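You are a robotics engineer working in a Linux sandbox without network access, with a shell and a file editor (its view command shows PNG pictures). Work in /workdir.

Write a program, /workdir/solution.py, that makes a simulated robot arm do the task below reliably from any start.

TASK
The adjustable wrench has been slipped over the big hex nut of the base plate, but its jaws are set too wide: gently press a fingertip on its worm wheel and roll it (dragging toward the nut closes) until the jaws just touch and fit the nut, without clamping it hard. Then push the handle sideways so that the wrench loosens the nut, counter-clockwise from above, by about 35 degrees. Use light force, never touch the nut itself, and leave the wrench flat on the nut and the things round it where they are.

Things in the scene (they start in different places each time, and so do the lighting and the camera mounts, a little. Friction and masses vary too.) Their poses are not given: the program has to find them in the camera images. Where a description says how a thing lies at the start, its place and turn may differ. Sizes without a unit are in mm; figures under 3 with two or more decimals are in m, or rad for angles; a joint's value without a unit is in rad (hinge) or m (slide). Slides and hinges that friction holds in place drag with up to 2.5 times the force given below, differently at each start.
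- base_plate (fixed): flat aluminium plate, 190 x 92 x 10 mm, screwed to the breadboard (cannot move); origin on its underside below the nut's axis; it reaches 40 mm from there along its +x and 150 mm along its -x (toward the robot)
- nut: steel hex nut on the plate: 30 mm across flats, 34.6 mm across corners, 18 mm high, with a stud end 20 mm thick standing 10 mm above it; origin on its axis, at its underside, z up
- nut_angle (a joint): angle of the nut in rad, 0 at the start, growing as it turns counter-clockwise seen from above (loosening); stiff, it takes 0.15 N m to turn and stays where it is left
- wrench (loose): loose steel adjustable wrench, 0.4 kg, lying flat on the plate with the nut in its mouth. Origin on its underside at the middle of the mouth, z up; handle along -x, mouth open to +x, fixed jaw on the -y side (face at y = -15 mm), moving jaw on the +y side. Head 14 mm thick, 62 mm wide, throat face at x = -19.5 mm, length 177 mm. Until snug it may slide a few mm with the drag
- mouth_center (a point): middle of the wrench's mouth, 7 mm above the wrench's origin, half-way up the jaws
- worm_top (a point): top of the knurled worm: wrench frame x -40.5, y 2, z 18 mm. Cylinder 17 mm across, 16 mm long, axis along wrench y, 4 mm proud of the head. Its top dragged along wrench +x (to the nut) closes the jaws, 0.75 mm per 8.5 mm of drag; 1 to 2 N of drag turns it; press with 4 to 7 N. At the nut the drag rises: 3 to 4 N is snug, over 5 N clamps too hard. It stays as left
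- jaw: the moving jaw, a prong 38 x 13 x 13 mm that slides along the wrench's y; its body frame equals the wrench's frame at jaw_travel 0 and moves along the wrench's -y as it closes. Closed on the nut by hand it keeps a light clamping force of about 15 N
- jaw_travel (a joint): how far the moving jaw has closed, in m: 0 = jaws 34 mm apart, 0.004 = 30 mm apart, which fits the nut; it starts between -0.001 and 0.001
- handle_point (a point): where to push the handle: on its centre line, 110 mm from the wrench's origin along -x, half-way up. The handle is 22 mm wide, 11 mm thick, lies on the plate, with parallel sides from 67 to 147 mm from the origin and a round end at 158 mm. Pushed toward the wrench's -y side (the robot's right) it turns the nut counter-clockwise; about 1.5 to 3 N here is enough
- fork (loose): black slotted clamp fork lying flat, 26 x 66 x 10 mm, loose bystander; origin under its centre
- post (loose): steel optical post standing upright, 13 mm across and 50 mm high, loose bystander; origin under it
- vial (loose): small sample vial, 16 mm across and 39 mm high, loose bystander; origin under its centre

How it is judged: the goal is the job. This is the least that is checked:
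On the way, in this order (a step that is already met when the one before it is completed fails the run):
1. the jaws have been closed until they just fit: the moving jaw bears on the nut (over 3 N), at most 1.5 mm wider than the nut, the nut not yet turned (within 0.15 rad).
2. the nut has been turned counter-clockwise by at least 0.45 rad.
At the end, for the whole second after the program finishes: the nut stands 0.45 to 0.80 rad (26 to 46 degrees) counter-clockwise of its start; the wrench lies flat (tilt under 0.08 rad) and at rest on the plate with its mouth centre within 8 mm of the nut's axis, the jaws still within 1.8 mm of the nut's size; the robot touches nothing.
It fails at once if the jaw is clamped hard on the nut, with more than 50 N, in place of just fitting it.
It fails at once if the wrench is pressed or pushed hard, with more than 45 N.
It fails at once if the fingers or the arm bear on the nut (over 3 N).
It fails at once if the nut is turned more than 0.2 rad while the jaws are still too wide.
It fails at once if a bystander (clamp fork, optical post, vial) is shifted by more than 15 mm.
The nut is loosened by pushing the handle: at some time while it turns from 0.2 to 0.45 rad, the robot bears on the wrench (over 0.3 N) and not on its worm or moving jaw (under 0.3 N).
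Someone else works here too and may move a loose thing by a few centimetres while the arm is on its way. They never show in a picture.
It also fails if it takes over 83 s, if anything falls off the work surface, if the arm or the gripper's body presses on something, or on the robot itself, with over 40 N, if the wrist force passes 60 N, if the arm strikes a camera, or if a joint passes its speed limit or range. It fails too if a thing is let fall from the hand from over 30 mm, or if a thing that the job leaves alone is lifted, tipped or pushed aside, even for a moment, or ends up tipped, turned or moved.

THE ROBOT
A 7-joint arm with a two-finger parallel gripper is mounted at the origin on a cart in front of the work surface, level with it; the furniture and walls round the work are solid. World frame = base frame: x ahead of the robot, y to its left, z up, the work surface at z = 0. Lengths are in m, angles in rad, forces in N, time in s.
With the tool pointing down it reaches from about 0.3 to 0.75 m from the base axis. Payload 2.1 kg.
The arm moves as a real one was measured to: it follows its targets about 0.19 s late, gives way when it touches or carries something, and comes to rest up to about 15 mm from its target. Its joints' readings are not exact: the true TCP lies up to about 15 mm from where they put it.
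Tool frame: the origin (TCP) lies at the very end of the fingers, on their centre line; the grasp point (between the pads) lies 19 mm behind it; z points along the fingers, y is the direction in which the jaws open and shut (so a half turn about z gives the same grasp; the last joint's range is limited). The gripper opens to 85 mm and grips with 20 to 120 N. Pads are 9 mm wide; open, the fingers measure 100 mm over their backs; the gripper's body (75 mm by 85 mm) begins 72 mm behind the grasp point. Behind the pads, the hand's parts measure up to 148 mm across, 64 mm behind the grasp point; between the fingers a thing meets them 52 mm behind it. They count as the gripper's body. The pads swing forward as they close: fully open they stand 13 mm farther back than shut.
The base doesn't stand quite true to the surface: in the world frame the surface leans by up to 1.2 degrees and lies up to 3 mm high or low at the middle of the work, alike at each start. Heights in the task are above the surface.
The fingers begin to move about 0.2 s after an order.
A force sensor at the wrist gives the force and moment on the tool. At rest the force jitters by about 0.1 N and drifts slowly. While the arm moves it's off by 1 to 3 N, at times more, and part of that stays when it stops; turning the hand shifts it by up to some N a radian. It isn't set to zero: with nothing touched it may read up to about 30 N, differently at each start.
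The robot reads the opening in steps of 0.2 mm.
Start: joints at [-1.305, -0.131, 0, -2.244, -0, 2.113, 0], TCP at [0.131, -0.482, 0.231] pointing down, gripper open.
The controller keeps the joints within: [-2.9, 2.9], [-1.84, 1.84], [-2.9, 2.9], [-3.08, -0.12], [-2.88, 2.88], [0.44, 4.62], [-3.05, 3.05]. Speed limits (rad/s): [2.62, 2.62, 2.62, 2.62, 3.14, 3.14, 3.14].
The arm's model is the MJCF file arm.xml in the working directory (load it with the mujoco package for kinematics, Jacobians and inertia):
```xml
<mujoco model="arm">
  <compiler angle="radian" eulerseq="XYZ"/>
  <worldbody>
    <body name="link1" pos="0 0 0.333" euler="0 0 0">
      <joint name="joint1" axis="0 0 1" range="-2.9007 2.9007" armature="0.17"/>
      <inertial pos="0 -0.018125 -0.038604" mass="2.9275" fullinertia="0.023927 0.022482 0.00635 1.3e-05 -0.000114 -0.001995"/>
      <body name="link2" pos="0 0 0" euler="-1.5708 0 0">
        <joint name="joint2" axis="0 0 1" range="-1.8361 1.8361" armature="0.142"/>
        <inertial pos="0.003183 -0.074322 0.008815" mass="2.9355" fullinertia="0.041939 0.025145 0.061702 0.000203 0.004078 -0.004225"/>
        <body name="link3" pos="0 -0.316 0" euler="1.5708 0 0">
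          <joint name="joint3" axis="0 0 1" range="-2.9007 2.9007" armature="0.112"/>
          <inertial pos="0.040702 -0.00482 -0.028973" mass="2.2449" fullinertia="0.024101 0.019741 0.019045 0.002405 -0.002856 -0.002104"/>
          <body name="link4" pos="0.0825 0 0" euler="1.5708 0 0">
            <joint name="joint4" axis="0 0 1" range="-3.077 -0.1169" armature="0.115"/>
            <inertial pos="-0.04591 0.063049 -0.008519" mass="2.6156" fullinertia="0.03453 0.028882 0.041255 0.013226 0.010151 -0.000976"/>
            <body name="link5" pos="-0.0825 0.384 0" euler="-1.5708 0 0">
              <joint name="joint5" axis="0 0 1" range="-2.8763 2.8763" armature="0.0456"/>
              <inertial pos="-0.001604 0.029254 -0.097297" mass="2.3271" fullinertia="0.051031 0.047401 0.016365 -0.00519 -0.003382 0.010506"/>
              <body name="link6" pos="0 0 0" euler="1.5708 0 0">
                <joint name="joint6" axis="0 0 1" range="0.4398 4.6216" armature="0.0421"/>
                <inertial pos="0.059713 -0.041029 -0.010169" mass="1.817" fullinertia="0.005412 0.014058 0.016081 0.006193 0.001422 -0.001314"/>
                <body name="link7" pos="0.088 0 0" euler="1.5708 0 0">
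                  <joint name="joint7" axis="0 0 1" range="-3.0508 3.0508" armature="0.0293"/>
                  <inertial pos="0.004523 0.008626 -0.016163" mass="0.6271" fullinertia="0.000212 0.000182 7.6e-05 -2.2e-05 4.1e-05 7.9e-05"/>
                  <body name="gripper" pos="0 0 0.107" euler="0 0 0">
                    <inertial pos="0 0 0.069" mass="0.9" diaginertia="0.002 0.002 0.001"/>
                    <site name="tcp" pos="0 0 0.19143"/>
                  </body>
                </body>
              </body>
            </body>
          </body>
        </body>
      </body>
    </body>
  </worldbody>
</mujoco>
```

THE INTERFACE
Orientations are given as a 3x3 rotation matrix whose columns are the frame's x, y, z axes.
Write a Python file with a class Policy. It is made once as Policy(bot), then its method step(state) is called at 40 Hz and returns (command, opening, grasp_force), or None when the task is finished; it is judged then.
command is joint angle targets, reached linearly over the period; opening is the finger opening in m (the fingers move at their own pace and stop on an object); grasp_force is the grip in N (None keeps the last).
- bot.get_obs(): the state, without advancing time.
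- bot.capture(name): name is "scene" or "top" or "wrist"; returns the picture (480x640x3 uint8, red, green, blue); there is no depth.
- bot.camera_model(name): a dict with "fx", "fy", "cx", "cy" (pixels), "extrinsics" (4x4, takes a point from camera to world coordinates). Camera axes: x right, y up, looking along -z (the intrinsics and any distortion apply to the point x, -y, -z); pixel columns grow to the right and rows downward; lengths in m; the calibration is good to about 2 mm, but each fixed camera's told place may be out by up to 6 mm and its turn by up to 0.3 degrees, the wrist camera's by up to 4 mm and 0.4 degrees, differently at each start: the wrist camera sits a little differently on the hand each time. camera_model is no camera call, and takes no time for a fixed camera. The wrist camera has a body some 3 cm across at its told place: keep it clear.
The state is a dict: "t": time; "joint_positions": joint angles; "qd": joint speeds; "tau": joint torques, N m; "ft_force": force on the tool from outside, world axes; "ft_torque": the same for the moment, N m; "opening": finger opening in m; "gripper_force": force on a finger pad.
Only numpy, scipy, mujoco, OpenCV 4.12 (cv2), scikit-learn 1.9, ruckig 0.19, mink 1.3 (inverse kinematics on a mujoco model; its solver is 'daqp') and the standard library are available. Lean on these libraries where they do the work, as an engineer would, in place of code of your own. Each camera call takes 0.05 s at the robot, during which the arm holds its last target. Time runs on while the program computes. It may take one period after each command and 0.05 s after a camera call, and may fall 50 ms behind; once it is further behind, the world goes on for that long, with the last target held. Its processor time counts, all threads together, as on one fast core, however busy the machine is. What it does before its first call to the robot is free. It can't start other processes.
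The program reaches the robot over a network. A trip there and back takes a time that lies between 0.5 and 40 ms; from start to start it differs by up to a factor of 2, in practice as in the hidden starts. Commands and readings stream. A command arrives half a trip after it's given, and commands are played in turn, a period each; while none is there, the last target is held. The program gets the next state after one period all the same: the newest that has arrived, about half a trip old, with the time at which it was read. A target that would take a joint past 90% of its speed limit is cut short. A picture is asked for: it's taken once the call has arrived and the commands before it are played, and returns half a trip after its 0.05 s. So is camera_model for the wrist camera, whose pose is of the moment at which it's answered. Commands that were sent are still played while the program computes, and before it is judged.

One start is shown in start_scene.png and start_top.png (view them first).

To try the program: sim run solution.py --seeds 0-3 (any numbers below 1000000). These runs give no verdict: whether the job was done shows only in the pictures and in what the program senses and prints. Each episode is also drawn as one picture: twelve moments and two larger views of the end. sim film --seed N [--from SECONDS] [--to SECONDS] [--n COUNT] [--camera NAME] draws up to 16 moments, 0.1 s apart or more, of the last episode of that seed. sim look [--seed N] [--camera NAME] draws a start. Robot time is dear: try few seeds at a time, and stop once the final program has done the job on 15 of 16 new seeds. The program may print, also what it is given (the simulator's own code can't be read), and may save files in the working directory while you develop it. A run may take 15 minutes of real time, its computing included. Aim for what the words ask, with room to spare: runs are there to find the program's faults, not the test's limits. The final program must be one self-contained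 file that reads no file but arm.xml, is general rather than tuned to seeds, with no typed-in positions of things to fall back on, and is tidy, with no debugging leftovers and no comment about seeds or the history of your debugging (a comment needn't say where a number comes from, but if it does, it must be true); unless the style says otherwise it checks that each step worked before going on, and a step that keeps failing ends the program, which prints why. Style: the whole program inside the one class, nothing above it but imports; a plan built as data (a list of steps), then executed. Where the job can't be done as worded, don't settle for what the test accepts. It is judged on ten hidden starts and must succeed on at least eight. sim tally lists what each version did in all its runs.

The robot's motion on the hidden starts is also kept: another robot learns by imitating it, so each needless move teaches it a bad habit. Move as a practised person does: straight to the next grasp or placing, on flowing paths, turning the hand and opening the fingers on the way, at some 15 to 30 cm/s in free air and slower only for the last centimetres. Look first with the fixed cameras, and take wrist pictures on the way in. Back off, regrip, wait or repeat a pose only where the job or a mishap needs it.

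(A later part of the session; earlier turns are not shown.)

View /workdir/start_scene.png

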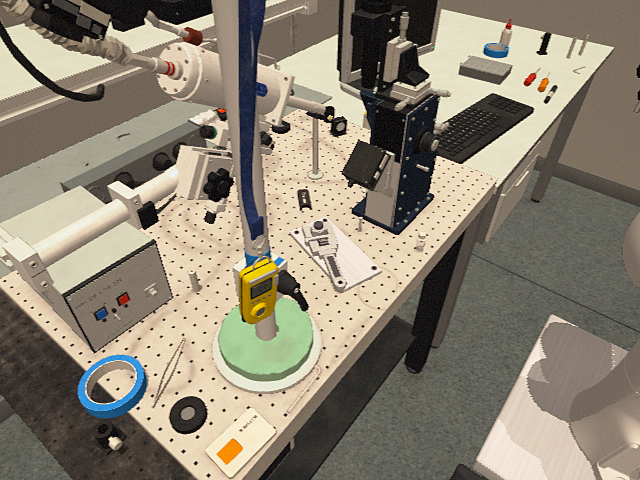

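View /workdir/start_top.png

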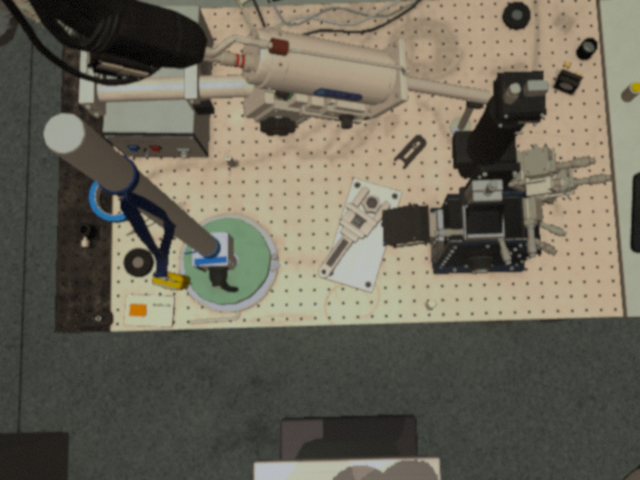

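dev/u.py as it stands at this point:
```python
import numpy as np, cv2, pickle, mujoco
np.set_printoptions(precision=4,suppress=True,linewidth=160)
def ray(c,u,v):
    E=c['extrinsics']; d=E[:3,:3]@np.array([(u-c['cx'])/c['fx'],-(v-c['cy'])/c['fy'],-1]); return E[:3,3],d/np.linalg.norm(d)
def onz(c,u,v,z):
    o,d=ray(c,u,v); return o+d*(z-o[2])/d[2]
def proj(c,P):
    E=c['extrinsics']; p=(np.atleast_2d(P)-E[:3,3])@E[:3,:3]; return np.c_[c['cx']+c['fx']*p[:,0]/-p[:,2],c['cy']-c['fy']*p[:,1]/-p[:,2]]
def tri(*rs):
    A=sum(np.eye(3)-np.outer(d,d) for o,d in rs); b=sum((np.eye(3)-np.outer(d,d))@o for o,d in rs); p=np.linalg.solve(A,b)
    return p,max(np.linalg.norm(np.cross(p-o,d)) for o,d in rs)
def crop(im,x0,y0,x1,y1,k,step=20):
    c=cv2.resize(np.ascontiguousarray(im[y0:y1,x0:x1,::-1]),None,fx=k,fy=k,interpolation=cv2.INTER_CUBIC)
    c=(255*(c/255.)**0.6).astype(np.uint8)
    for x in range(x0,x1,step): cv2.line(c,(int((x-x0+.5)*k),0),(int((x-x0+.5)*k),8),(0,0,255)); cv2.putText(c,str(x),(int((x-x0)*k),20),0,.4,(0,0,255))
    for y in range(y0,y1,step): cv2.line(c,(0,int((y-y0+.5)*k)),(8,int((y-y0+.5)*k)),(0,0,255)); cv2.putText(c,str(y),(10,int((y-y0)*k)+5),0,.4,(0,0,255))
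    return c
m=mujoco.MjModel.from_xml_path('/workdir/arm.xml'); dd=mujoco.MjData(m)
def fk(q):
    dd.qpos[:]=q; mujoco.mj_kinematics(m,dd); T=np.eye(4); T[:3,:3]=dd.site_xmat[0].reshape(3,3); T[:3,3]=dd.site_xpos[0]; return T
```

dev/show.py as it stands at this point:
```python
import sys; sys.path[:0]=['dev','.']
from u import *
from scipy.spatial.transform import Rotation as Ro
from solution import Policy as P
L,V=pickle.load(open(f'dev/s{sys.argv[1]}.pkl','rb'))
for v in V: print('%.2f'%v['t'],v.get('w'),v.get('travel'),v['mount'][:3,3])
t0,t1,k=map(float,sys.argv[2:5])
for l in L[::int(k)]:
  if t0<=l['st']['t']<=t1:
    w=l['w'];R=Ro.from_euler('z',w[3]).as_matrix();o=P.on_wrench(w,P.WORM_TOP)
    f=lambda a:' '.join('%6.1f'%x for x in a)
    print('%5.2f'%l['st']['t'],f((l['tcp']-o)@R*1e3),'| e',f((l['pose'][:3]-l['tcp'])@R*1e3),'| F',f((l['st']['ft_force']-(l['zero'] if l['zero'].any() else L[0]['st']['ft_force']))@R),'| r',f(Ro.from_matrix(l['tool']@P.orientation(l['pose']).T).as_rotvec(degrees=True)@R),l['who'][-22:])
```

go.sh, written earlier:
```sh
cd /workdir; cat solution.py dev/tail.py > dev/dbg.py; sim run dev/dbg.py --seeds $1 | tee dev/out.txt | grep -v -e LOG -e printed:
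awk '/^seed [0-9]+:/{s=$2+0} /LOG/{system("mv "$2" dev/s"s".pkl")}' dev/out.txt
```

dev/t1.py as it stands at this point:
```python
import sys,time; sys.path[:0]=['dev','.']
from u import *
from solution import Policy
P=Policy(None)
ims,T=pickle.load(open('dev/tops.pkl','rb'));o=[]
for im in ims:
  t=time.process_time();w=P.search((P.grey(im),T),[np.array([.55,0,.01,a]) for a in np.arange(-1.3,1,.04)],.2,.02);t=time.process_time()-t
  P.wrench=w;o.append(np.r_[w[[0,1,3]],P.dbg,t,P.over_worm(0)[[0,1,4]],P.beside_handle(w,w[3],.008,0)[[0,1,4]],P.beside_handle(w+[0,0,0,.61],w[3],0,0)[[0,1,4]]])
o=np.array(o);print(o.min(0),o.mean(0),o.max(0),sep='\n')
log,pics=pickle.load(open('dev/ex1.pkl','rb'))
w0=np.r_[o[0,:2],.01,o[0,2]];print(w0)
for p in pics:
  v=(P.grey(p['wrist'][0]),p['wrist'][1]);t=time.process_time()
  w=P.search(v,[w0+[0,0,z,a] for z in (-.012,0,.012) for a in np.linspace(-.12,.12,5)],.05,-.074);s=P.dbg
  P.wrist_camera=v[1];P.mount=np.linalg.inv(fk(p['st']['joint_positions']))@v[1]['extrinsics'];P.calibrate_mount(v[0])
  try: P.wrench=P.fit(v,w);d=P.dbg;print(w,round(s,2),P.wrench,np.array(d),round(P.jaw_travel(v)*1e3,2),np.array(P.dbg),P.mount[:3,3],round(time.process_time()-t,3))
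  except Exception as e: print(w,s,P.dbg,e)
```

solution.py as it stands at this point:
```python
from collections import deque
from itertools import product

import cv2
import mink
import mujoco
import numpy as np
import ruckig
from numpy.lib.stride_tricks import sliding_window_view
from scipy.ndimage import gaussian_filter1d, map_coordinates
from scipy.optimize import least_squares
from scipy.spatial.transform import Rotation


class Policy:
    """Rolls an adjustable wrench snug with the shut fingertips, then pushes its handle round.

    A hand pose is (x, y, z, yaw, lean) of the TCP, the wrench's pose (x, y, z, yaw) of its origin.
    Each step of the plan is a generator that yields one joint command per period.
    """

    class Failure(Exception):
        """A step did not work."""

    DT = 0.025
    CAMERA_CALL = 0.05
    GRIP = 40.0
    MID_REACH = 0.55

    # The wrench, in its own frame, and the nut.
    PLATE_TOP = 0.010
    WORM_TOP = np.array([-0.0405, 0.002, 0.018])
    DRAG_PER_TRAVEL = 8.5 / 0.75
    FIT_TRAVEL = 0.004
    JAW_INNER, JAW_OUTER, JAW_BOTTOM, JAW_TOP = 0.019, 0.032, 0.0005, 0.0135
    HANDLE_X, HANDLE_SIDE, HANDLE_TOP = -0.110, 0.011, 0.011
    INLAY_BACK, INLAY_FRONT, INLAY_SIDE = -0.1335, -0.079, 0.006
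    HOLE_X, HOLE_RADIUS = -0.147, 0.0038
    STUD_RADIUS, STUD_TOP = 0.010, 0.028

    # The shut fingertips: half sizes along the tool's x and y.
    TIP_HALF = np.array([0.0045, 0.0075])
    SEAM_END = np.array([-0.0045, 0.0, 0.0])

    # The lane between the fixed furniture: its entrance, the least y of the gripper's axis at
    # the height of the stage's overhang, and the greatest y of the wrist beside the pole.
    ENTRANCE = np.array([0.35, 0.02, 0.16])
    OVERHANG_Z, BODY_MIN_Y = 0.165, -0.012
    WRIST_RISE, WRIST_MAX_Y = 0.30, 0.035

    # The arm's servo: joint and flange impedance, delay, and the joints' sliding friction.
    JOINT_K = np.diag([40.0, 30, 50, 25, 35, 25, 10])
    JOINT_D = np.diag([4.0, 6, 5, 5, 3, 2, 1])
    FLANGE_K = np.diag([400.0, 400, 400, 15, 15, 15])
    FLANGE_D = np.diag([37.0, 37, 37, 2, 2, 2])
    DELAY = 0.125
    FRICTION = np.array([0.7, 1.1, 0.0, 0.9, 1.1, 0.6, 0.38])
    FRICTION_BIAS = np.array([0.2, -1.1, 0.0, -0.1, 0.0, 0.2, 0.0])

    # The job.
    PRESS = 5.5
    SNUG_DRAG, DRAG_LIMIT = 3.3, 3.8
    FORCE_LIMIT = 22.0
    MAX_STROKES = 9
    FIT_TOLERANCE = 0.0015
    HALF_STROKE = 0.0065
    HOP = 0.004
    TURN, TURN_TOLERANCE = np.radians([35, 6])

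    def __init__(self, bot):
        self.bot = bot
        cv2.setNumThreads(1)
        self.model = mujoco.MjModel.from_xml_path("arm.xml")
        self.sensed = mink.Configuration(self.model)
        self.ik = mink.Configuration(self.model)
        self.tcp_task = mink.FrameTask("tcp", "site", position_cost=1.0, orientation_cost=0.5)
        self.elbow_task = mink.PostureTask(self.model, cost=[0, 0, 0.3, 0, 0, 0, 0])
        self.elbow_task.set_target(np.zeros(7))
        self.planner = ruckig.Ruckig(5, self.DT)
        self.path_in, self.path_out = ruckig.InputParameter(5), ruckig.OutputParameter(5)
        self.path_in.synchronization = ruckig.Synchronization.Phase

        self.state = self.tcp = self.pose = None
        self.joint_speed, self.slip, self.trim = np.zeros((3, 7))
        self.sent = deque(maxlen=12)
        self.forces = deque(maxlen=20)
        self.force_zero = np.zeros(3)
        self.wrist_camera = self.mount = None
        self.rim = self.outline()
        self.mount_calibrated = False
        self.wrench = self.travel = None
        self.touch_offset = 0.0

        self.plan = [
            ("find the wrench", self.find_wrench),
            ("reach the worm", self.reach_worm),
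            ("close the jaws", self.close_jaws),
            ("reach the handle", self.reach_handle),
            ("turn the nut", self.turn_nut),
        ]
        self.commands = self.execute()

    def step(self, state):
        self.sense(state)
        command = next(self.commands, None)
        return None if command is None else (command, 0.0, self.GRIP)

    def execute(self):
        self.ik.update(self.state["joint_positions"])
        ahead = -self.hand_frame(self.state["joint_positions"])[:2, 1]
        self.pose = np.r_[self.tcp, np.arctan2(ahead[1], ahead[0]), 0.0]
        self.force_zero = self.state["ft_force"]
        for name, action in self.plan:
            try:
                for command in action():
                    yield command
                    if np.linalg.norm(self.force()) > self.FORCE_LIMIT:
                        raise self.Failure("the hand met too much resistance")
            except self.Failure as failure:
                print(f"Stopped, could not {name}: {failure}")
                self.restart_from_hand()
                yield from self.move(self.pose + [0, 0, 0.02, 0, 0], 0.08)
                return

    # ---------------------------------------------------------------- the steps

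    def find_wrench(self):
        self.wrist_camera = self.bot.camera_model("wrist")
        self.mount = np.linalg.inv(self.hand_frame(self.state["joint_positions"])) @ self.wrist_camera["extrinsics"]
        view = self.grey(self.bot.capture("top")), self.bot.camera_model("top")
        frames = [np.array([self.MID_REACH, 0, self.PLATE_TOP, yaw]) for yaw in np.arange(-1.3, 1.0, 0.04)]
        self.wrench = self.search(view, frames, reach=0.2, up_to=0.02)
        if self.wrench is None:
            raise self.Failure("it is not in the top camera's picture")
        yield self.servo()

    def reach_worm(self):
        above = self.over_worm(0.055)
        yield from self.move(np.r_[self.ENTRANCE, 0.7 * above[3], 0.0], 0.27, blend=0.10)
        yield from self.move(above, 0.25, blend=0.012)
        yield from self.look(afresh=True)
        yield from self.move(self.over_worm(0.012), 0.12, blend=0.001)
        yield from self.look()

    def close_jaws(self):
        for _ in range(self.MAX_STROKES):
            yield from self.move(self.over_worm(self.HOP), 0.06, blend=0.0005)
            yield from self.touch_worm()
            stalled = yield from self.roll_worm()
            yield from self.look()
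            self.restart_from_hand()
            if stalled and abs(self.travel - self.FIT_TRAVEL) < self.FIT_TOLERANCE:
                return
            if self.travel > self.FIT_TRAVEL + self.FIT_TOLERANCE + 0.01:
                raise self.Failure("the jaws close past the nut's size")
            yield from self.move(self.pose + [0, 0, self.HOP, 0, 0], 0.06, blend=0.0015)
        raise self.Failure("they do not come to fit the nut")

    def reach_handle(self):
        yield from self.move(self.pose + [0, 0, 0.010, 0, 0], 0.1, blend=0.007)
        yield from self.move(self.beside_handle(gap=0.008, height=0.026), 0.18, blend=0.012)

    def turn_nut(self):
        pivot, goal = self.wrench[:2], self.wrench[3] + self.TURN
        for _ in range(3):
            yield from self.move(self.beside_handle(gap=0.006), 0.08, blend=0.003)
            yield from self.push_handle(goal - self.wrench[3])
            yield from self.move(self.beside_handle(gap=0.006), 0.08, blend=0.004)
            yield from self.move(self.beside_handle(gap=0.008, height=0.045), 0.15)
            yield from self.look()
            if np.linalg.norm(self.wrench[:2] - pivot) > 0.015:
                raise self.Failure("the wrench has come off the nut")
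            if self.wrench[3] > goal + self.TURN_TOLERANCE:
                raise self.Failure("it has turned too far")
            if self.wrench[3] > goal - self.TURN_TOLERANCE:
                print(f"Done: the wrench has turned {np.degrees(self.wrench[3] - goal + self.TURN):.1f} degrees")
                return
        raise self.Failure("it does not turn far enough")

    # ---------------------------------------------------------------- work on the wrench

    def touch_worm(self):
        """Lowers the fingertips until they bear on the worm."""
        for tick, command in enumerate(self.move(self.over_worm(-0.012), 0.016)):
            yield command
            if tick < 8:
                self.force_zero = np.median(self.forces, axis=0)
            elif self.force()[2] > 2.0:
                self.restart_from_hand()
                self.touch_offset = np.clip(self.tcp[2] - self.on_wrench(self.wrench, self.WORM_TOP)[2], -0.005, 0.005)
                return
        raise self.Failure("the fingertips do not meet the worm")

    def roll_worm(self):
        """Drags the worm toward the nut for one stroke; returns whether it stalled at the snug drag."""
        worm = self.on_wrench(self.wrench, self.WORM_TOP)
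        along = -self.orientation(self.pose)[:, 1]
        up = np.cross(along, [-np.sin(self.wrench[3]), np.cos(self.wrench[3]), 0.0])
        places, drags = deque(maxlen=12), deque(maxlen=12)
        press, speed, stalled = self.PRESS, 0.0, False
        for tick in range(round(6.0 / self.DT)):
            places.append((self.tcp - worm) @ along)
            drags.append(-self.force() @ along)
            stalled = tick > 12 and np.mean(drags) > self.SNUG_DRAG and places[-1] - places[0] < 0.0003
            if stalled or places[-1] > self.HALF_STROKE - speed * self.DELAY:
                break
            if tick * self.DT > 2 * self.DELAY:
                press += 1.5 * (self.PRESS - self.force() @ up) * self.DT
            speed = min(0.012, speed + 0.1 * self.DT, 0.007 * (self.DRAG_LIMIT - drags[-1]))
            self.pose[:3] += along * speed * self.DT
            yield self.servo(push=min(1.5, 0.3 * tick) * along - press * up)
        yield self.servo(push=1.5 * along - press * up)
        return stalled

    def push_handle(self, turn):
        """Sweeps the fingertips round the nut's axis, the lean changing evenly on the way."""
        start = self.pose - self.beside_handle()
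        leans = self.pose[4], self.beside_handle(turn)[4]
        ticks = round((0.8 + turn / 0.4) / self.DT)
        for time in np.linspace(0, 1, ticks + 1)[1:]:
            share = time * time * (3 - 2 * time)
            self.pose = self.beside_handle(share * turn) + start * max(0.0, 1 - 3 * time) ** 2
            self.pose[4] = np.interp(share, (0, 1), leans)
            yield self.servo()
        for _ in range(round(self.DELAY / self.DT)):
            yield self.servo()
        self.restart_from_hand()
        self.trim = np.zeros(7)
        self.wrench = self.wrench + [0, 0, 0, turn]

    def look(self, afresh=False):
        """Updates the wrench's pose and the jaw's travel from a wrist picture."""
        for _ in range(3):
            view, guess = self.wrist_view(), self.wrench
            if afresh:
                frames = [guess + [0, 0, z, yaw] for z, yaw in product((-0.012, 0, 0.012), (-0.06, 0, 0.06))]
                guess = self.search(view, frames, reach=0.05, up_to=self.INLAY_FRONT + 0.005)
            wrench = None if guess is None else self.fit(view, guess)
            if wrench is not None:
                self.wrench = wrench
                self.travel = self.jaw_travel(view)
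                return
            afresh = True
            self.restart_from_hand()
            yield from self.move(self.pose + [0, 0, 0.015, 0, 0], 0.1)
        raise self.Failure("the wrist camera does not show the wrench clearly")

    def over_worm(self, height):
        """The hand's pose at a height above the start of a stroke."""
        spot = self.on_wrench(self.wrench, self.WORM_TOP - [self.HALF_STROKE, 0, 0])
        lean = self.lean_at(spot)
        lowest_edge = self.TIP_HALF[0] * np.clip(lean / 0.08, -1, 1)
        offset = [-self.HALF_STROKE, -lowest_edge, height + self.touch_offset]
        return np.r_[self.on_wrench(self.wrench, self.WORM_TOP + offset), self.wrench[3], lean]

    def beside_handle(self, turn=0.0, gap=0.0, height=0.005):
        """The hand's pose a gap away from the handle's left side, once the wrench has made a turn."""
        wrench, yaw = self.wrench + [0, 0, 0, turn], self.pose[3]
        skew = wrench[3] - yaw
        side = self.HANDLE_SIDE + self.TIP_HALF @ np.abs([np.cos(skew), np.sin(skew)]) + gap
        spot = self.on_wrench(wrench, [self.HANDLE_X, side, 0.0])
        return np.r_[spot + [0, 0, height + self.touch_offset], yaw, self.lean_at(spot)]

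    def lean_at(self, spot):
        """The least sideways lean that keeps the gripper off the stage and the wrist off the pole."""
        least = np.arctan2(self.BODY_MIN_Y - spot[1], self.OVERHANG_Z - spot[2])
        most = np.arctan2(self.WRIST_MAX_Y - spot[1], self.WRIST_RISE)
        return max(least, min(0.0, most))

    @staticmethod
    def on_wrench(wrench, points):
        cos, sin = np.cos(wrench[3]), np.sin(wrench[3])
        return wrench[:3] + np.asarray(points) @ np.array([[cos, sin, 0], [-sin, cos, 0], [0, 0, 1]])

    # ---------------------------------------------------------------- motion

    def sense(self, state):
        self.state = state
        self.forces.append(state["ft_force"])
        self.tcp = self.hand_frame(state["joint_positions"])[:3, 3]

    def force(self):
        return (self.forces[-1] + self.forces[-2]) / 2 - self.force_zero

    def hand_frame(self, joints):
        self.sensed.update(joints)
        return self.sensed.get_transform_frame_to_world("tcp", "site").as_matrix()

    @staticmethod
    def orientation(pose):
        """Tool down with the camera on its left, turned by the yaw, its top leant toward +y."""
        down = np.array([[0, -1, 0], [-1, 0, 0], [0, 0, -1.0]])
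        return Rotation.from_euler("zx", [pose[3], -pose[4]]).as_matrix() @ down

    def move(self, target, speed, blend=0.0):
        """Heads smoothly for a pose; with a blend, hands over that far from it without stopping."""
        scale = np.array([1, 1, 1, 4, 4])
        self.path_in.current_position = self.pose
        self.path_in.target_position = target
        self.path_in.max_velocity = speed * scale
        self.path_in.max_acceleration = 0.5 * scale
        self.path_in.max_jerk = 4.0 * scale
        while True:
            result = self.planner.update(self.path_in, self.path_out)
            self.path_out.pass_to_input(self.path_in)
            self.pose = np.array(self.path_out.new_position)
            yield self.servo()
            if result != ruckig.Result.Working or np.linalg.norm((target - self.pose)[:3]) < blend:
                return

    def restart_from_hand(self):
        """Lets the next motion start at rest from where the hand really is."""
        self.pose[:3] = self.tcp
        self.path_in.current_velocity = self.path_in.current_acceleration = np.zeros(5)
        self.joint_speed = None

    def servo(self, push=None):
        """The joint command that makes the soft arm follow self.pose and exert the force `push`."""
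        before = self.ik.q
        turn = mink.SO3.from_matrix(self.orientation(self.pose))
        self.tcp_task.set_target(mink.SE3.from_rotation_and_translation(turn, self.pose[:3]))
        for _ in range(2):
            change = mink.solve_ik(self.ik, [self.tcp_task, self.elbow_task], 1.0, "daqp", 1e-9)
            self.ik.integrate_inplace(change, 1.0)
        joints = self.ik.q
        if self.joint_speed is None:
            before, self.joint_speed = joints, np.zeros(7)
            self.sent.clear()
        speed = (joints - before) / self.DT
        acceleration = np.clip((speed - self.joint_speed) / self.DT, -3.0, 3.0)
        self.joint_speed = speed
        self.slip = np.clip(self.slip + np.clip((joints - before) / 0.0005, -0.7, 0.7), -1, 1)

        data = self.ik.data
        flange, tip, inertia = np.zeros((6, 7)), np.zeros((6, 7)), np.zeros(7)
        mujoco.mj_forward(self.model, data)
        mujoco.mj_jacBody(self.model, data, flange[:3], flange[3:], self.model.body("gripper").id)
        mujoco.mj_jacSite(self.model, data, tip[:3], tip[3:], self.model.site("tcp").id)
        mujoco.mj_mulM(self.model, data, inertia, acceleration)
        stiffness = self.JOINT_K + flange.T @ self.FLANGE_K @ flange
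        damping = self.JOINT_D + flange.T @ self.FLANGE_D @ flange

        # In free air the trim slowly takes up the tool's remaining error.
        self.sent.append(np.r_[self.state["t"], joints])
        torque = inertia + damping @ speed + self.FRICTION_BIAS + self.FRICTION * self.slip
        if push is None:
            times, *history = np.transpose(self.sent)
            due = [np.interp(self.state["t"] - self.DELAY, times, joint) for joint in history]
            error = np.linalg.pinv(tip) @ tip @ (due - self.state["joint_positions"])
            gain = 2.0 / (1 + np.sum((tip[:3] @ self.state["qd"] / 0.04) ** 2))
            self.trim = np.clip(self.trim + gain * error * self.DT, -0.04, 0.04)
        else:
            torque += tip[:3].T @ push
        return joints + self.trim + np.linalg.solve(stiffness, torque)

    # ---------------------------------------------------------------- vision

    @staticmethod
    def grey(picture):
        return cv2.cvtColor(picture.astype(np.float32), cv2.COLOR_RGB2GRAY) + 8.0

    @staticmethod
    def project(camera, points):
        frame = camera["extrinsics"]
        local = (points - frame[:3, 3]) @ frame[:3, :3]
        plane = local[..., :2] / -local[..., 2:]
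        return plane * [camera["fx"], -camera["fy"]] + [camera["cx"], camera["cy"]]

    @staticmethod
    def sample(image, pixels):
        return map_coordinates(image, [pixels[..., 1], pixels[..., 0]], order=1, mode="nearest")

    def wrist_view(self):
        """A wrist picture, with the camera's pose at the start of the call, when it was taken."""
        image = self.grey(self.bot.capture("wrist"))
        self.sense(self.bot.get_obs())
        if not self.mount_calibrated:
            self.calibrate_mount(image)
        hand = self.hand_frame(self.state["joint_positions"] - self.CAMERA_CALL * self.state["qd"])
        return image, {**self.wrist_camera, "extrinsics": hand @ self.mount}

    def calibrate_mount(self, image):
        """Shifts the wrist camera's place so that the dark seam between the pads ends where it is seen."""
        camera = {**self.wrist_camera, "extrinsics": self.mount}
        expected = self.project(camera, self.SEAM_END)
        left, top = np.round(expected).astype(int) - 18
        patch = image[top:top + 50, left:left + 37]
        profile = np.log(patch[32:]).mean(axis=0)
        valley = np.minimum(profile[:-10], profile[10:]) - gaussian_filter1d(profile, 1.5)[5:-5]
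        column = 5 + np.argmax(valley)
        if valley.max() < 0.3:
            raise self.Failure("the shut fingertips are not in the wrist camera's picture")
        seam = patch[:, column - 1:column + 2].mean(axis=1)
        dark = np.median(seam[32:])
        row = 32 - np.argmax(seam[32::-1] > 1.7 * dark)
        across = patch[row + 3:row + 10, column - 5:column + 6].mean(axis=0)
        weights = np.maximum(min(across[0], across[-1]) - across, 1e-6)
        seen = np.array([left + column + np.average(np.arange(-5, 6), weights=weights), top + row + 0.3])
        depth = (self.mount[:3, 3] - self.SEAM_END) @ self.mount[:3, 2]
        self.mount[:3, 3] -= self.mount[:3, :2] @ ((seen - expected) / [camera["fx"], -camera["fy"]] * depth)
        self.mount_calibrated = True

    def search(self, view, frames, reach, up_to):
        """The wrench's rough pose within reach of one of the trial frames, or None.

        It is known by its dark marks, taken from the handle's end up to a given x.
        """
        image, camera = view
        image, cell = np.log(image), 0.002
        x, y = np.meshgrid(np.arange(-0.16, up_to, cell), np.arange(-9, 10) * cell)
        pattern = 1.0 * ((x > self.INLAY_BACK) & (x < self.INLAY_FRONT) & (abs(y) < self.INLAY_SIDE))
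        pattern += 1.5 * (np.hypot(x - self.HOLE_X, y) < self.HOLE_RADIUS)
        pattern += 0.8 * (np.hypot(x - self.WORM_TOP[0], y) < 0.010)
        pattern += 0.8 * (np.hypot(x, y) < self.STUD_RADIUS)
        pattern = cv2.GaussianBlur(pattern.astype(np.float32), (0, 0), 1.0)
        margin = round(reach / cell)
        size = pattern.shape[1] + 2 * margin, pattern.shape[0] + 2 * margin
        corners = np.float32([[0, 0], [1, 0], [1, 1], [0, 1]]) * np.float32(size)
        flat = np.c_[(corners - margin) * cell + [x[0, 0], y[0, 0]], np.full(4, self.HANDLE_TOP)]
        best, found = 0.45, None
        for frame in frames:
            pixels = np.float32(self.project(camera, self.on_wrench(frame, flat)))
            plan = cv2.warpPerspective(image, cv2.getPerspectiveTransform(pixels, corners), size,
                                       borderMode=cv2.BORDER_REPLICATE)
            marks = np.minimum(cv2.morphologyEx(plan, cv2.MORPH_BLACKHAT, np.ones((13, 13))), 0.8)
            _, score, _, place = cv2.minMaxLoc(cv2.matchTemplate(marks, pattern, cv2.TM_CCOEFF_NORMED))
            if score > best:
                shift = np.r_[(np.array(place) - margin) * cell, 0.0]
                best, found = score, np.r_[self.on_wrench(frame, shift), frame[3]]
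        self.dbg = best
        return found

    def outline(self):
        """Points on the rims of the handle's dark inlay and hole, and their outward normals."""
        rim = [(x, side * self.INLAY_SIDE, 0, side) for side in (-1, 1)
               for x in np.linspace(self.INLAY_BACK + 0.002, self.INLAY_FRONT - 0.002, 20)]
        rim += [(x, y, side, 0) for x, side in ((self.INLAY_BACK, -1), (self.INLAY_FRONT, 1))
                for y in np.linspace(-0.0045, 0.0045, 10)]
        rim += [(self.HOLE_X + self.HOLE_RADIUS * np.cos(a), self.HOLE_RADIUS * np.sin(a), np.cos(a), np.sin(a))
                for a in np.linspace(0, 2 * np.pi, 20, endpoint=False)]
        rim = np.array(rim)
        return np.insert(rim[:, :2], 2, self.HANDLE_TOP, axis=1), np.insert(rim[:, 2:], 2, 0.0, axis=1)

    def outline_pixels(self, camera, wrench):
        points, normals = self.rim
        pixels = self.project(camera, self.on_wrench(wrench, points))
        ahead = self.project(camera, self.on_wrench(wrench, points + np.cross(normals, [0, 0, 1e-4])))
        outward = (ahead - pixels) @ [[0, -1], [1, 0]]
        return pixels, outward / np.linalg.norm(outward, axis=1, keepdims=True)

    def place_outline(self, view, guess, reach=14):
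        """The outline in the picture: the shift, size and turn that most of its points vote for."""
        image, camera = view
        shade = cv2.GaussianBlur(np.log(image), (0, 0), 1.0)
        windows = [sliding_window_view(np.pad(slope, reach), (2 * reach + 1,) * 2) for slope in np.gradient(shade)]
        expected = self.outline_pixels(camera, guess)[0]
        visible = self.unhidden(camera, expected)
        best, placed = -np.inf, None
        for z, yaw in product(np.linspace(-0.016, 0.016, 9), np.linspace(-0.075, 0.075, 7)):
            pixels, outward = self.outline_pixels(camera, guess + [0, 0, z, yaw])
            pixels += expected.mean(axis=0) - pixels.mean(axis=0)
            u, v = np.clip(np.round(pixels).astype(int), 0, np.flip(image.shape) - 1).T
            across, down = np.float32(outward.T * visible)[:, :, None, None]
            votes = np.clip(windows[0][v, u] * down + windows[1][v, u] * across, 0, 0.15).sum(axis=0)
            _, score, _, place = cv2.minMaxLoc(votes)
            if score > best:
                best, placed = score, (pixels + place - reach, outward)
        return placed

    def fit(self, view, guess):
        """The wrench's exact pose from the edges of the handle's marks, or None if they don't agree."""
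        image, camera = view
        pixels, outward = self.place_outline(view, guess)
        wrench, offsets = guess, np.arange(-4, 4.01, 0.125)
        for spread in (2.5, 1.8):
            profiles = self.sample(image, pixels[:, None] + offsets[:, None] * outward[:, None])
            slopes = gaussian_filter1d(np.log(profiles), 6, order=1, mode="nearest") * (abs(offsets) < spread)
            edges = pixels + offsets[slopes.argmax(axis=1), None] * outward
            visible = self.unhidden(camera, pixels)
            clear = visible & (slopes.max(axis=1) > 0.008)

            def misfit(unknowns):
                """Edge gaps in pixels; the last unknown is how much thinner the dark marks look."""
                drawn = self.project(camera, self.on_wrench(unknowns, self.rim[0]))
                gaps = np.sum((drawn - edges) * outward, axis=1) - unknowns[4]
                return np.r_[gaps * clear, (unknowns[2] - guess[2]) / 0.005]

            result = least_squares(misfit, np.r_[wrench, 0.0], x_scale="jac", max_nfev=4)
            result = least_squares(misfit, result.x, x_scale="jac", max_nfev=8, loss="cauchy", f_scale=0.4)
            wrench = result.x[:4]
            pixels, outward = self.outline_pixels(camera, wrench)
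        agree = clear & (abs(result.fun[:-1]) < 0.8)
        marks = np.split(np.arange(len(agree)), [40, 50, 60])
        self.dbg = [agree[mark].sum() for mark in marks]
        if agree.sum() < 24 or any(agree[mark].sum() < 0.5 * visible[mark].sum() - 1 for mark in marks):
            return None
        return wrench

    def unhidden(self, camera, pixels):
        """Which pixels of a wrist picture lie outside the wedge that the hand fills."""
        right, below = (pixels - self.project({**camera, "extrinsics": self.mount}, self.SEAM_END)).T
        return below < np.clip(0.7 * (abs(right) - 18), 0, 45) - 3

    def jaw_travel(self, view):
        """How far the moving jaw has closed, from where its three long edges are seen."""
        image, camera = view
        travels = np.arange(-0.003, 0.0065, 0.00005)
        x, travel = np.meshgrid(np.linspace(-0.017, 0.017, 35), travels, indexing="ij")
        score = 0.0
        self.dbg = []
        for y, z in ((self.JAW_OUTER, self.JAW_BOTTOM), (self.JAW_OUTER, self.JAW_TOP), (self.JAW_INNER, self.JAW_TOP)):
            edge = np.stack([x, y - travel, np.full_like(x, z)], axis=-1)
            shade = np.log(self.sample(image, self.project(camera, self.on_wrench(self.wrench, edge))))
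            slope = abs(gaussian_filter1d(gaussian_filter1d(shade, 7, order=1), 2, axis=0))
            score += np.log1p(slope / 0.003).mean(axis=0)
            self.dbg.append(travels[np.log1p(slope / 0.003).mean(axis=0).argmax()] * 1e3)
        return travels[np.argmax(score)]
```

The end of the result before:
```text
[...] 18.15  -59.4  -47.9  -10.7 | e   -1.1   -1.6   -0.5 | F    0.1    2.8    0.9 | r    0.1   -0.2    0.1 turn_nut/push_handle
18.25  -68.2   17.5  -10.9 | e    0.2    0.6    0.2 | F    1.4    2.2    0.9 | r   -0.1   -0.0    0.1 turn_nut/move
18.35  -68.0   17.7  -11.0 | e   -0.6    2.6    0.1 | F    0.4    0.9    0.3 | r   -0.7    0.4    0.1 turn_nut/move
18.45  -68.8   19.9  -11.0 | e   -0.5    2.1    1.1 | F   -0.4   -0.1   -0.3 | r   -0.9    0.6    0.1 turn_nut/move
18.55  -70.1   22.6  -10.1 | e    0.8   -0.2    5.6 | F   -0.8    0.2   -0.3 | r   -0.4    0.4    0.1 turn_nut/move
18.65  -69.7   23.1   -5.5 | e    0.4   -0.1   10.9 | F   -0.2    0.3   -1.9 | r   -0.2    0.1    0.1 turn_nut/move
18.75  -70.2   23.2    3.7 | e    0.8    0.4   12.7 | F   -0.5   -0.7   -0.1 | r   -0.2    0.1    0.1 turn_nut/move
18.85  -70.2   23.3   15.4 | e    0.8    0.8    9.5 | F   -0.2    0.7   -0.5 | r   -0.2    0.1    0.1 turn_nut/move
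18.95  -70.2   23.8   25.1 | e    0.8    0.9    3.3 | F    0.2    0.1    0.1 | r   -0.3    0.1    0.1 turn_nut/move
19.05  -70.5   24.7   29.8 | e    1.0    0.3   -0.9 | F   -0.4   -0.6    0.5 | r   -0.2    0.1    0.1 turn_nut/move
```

```bash
cd /workdir; python - <<'E'
s=open('solution.py').read()
def rep(a,b):
    global s
    assert a in s,a
    s=s.replace(a,b)
rep("HALF_STROKE = 0.0065","STROKE_START, STROKE_END = -0.005, 0.007")
rep("self.WORM_TOP - [self.HALF_STROKE, 0, 0]","self.WORM_TOP")
rep("[-self.HALF_STROKE,","[self.STROKE_START,")
rep("self.HALF_STROKE -","self.STROKE_END -")
open('solution.py','w').write(s)
import sys; sys.path[:0]=['dev','.']
from u import *
from solution import Policy
P=Policy(None)
ims,T=pickle.load(open('dev/tops.pkl','rb'));o=[]
for im in ims:
  w=P.search((P.grey(im),T),[np.array([.55,0,.01,a]) for a in np.arange(-1.3,1,.04)],.2,.02);P.wrench=w;P.pose=P.over_worm(0)
  o.append(np.r_[w[[0,1,3]],P.pose[[0,4]],P.beside_handle()[4],P.beside_handle(.61)[[0,4]]])
o=np.array(o);print(o.argsort(0)[[0,1,-2,-1]])
E
python dev/show.py 0 14.1 14.5 1 | tail -16
```

```text
[[23 18  8 23 22 20 23  2]
 [29  8 21 32 28 17 29  4]
 [ 5 28 14 45  8 38  3  1]
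 [ 3 22 22  3 18 36 22 11]]
14.11   -5.0   -0.2    2.1 | e    4.5   -0.0   -0.3 | F   -2.8   -0.4    5.6 | r   -0.0    0.3    0.0 close_jaws/roll_worm
14.13   -4.8   -0.2    2.1 | e    4.5   -0.1   -0.3 | F   -2.7   -0.4    5.3 | r   -0.0    0.3    0.0 close_jaws/roll_worm
14.16   -4.6   -0.2    2.1 | e    4.5   -0.1   -0.3 | F   -2.7   -0.1    5.6 | r   -0.0    0.3    0.0 close_jaws/roll_worm
14.18   -4.4   -0.1    2.1 | e    4.4   -0.1   -0.3 | F   -2.8   -0.1    5.5 | r   -0.0    0.3    0.0 close_jaws/roll_worm
14.21   -4.2   -0.2    2.2 | e    4.4   -0.1   -0.3 | F   -3.1   -0.2    5.9 | r   -0.0    0.2    0.0 close_jaws/roll_worm
14.23   -4.2   -0.1    2.1 | e    4.5   -0.1   -0.3 | F   -3.6   -0.2    6.5 | r   -0.0    0.3    0.0 close_jaws/roll_worm
14.26   -4.1   -0.1    2.1 | e    4.5   -0.1   -0.3 | F   -3.6   -0.3    6.1 | r   -0.0    0.3    0.0 close_jaws/roll_worm
14.28   -4.2   -0.1    2.2 | e    4.5   -0.1   -0.3 | F   -3.5   -0.2    5.6 | r   -0.0    0.3    0.0 close_jaws/roll_worm
14.31   -4.2   -0.1    2.2 | e    4.6   -0.1   -0.3 | F   -3.3   -0.3    5.6 | r   -0.0    0.4    0.0 close_jaws/roll_worm
14.33   -4.2   -0.1    2.2 | e    4.7   -0.1   -0.3 | F   -3.3   -0.3    5.8 | r   -0.0    0.4    0.0 close_jaws/roll_worm
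14.36   -4.2   -0.2    2.2 | e    4.8   -0.1   -0.3 | F   -3.3   -0.4    5.8 | r   -0.0    0.4    0.0 close_jaws/roll_worm
14.38   -4.2   -0.2    2.2 | e    4.9   -0.1   -0.3 | F   -3.3   -0.4    5.5 | r   -0.0    0.4    0.0 close_jaws/roll_worm
14.41   -4.2   -0.2    2.2 | e    4.9   -0.0   -0.3 | F   -3.5   -0.3    5.8 | r   -0.0    0.4    0.0 close_jaws/roll_worm
14.43   -4.1   -0.2    2.2 | e    5.0   -0.0   -0.3 | F   -3.5   -0.6    5.5 | r   -0.0    0.4    0.0 close_jaws/roll_worm
14.46   -4.1   -0.2    2.2 | e    5.0   -0.1   -0.3 | F   -3.5   -0.5    5.8 | r   -0.0    0.4    0.0 close_jaws/roll_worm
14.48   -4.4   -0.6    2.0 | e    0.0    0.0    0.0 | F   -3.6   -0.3    5.8 | r   -0.0    0.4    0.0 reach_handle/move
```

```bash
cd /workdir; cat > dev/sum.py <<'E'
import sys; sys.path[:0]=['dev','.']
from u import *
from itertools import groupby
from scipy.spatial.transform import Rotation as Ro
from solution import Policy as P
for s in sys.argv[1:]:
  L,V=pickle.load(open(f'dev/s{s}.pkl','rb'));w=[v['w'] for v in V if v.get('w') is not None]
  print('==',s,'top',L[0]['w'],'wrist',w[1:2],'travel',[round(v.get('travel',np.nan)*1e3,2).__float__() for v in V],'z',np.round([(a[2]-w[0][2])*1e3 for a in w],1),'yaw',np.degrees([a[3]-w[0][3] for a in w]).round(1))
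  i=0
  for k,g in groupby(L,lambda l:l['who']):
    g=list(g);i+=len(g);w=g[0]['w'];R=Ro.from_euler('z',w[3]).as_matrix();o=P.on_wrench(w,P.WORM_TOP)
    X=np.array([(l['tcp']-o)@R*1e3 for l in g]);Fw=np.array([l['st']['ft_force']-l['zero'] for l in g]);F=Fw@R
    if 'roll' in k:
      d=Fw@P.orientation(g[0]['pose'])[:,1];aft=np.median([l['st']['ft_force']-g[0]['zero'] for l in L[i+10:i+22]],0)@R
      print('  roll t=%.1f %.1fs x %.1f..%.1f y %.1f z %.1f..%.1f drag med %.1f max %.1f end %.1f press %.1f..%.1f lean %.2f zero-after %.1f'%(g[0]['st']['t'],len(g)/40,X[0,0],X[-1,0],X[:,1].mean(),X[0,2],X[-1,2],np.median(d),np.convolve(d,[.5,.5]).max(),d[-8:].mean(),F[8:,2].min() if len(g)>8 else 0,F[:,2].max(),g[0]['pose'][4],aft[0]))
    elif 'push' in k: print('  push Fmax',abs(F).max(0).round(1),'zmin %.1f lean %.2f..%.2f'%(X[:,2].min(),g[0]['pose'][4],g[-1]['pose'][4]))
  print('  trim max',(abs(np.array([l['trim'] for l in L])).max(0)*1e3).round())
E
bash dev/go.sh 3,8,11,22; python dev/sum.py 3 8 11 22
```

```text
seed 3: ran (19.43 s, 0.16 s of it while the program computed)
  peaks (forces smoothed over 0.04 s; joint_speed as a share of its limit): {'wrist_N': 6.76, 'joint_speed': 0.39}
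    Done: the wrench has turned 34.0 degrees
seed 8: ran (21.48 s, 0.13 s of it while the program computed)
  peaks (forces smoothed over 0.04 s; joint_speed as a share of its limit): {'wrist_N': 7.11, 'joint_speed': 0.43}
    Done: the wrench has turned 34.3 degrees
seed 11: ran (24.74 s, 0.07 s of it while the program computed)
  peaks (forces smoothed over 0.04 s; joint_speed as a share of its limit): {'wrist_N': 7.97, 'joint_speed': 0.38}
    Stopped, could not close the jaws: they do not come to fit the nut
seed 22: ran (22.56 s, 0.13 s of it while the program computed)
  peaks (forces smoothed over 0.04 s; joint_speed as a share of its limit): {'wrist_N': 7.02, 'joint_speed': 0.36}
    Done: the wrench has turned 34.1 degrees
seed 3 drawn, picture: /workdir/pics/film_9_3.png
seed 8 drawn, picture: /workdir/pics/film_9_8.png
seed 11 drawn, picture: /workdir/pics/film_9_11.png
seed 22 drawn, picture: /workdir/pics/film_9_22.png
4 run
== 3 top [ 0.6418 -0.0345  0.01   -0.38  ] wrist [array([ 0.6428, -0.033 ,  0.019 , -0.3993])] travel [0.0, 0.05, 0.85, 2.0, 3.3, 3.35, 3.3] z [ 0.  -0.9 -0.6 -1.  -0.9 -0.8 -0.8] yaw [ 0.   0.1 -0.  -0.   0.3  0.5 34.5]
  roll t=4.9 1.3s x -6.3..5.5 y -1.8 z 1.8..2.0 drag med 2.0 max 2.5 end 2.0 press 5.3..6.5 lean 0.03 zero-after 0.3
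  roll t=7.4 1.4s x -5.8..5.7 y -1.7 z 1.7..1.8 drag med 1.9 max 2.5 end 1.9 press 5.0..5.8 lean 0.03 zero-after 0.3
  roll t=9.9 1.6s x -6.3..5.9 y -1.9 z 1.9..2.1 drag med 2.2 max 2.6 end 2.3 press 4.9..6.0 lean 0.04 zero-after 0.3
  roll t=12.6 0.8s x -6.0..-5.0 y -2.6 z 1.9..1.9 drag med 2.5 max 3.4 end 3.3 press 5.1..6.2 lean 0.03 zero-after 0.4
  push Fmax [1.  4.3 2.1] zmin -11.0 lean 0.00..0.18
  trim max [ 4. 10.  9. 11.  8.  9.  2.]
== 8 top [ 0.5909 -0.0632  0.01   -0.7   ] wrist [array([ 0.5948, -0.0644,  0.016 , -0.715 ])] travel [-0.9, -1.1, -0.35, 0.7, 2.1, 3.55, 3.75, 3.85] z [ 0.  -1.  -0.8 -0.9 -0.9 -0.7 -0.5 -0.5] yaw [ 0.  -0.  -0.1 -0.2 -0.1  0.2  0.4 34.7]
  roll t=4.6 1.4s x -6.5..5.1 y -5.4 z 3.4..4.4 drag med 2.1 max 2.5 end 2.0 press 4.9..6.5 lean 0.18 zero-after 0.4
  roll t=7.1 1.3s x -5.8..5.1 y -4.1 z 3.3..4.3 drag med 2.2 max 2.7 end 1.9 press 4.4..6.0 lean 0.19 zero-after 0.3
  roll t=9.6 1.3s x -5.9..5.3 y -4.5 z 3.2..4.4 drag med 2.1 max 2.5 end 1.9 press 4.6..6.2 lean 0.20 zero-after 0.3
  roll t=12.0 1.4s x -5.8..5.4 y -4.4 z 3.3..4.4 drag med 2.2 max 2.5 end 2.3 press 4.4..6.3 lean 0.19 zero-after -0.0
  roll t=14.5 1.0s x -6.0..-2.9 y -4.4 z 3.1..3.5 drag med 2.2 max 3.7 end 3.4 press 4.5..6.1 lean 0.19 zero-after 0.9
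  push Fmax [1.3 4.5 2.3] zmin -10.1 lean 0.00..0.16
  trim max [ 4. 10.  8.  9.  8. 14.  5.]
== 11 top [ 0.5745 -0.0494  0.01   -0.3   ] wrist [array([ 0.5854, -0.0535,  0.0119, -0.3203])] travel [-0.7, -0.3, -0.25, nan, 0.45, 1.5, 1.6, 1.8, 1.95, 1.9, 2.05, 2.1] z [0.  6.3 7.4 8.5 7.3 7.7 7.7 7.5 7.8 7.6 7.8] yaw [ 0.  -0.3 -1.4 -7.7 -7.7 -7.5 -7.1 -6.4 -5.9 -5.6 -4.9]
  roll t=4.5 1.1s x -4.2..-1.3 y -9.5 z 6.8..3.9 drag med 2.3 max 3.7 end 3.5 press -0.3..13.4 lean 0.20 zero-after 0.1
  roll t=6.4 1.1s x -5.9..-3.1 y -6.5 z 6.4..2.9 drag med 1.9 max 3.7 end 3.3 press 1.6..6.3 lean 0.19 zero-after -0.5
  roll t=9.5 1.4s x -7.0..5.3 y -4.6 z 4.8..5.6 drag med 2.3 max 3.0 end 2.3 press 4.8..6.5 lean 0.17 zero-after 0.2
  roll t=11.9 1.0s x -4.5..-3.2 y -3.7 z 6.5..6.4 drag med 3.0 max 3.5 end 3.4 press 5.1..6.5 lean 0.17 zero-after -0.1
  roll t=13.8 1.2s x -5.5..-3.9 y -3.9 z 5.9..5.9 drag med 3.0 max 3.7 end 3.5 press 4.9..6.1 lean 0.17 zero-after 0.1
  roll t=15.9 1.2s x -6.0..-4.1 y -4.1 z 5.9..5.9 drag med 2.8 max 3.6 end 3.5 press 4.9..6.4 lean 0.17 zero-after 0.5
  roll t=17.9 0.8s x -6.3..-5.8 y -4.4 z 6.1..5.8 drag med 2.9 max 3.5 end 3.4 press 4.9..6.0 lean 0.17 zero-after -0.3
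  roll t=19.6 1.1s x -4.8..-2.4 y -4.3 z 5.8..6.0 drag med 2.5 max 3.7 end 3.4 press 5.0..6.6 lean 0.18 zero-after 0.6
  roll t=21.8 0.8s x -6.6..-6.2 y -5.2 z 5.8..5.6 drag med 2.9 max 3.5 end 3.3 press 4.9..6.2 lean 0.18 zero-after -0.1
  trim max [ 1. 12.  2. 14.  5. 19.  7.]
== 22 top [0.6189 0.0769 0.01   0.22  ] wrist [array([0.6228, 0.0755, 0.0154, 0.22  ])] travel [-0.8, -1.2, -0.05, 0.8, 2.15, 3.15, 3.6, 3.45] z [ 0.  -1.5 -2.  -1.8 -1.7 -1.9 -1.4 -1.4] yaw [ 0.  -0.1 -0.3 -0.4 -0.3 -0.1 -0.7 33.4]
  roll t=4.7 1.4s x -6.6..5.6 y 4.4 z 4.2..4.5 drag med 2.1 max 2.6 end 2.2 press 4.9..6.6 lean -0.11 zero-after 0.5
  roll t=7.2 1.4s x -5.6..5.7 y 4.2 z 4.9..5.0 drag med 2.0 max 2.5 end 1.9 press 4.7..6.1 lean -0.11 zero-after 0.6
  roll t=9.8 1.5s x -6.1..5.4 y 4.3 z 4.5..4.7 drag med 2.3 max 2.7 end 2.1 press 5.0..6.5 lean -0.11 zero-after 0.1
  roll t=12.4 1.7s x -6.1..5.6 y 4.5 z 4.4..4.6 drag med 2.5 max 2.7 end 2.4 press 4.9..6.2 lean -0.11 zero-after -0.0
  roll t=15.3 1.2s x -6.2..-4.0 y 4.2 z 4.6..4.7 drag med 2.9 max 3.7 end 3.5 press 5.3..6.6 lean -0.11 zero-after 0.6
  push Fmax [1.6 5.3 3.2] zmin -6.8 lean -0.13..0.00
  trim max [ 7. 20. 11. 13. 10.  7.  3.]
```

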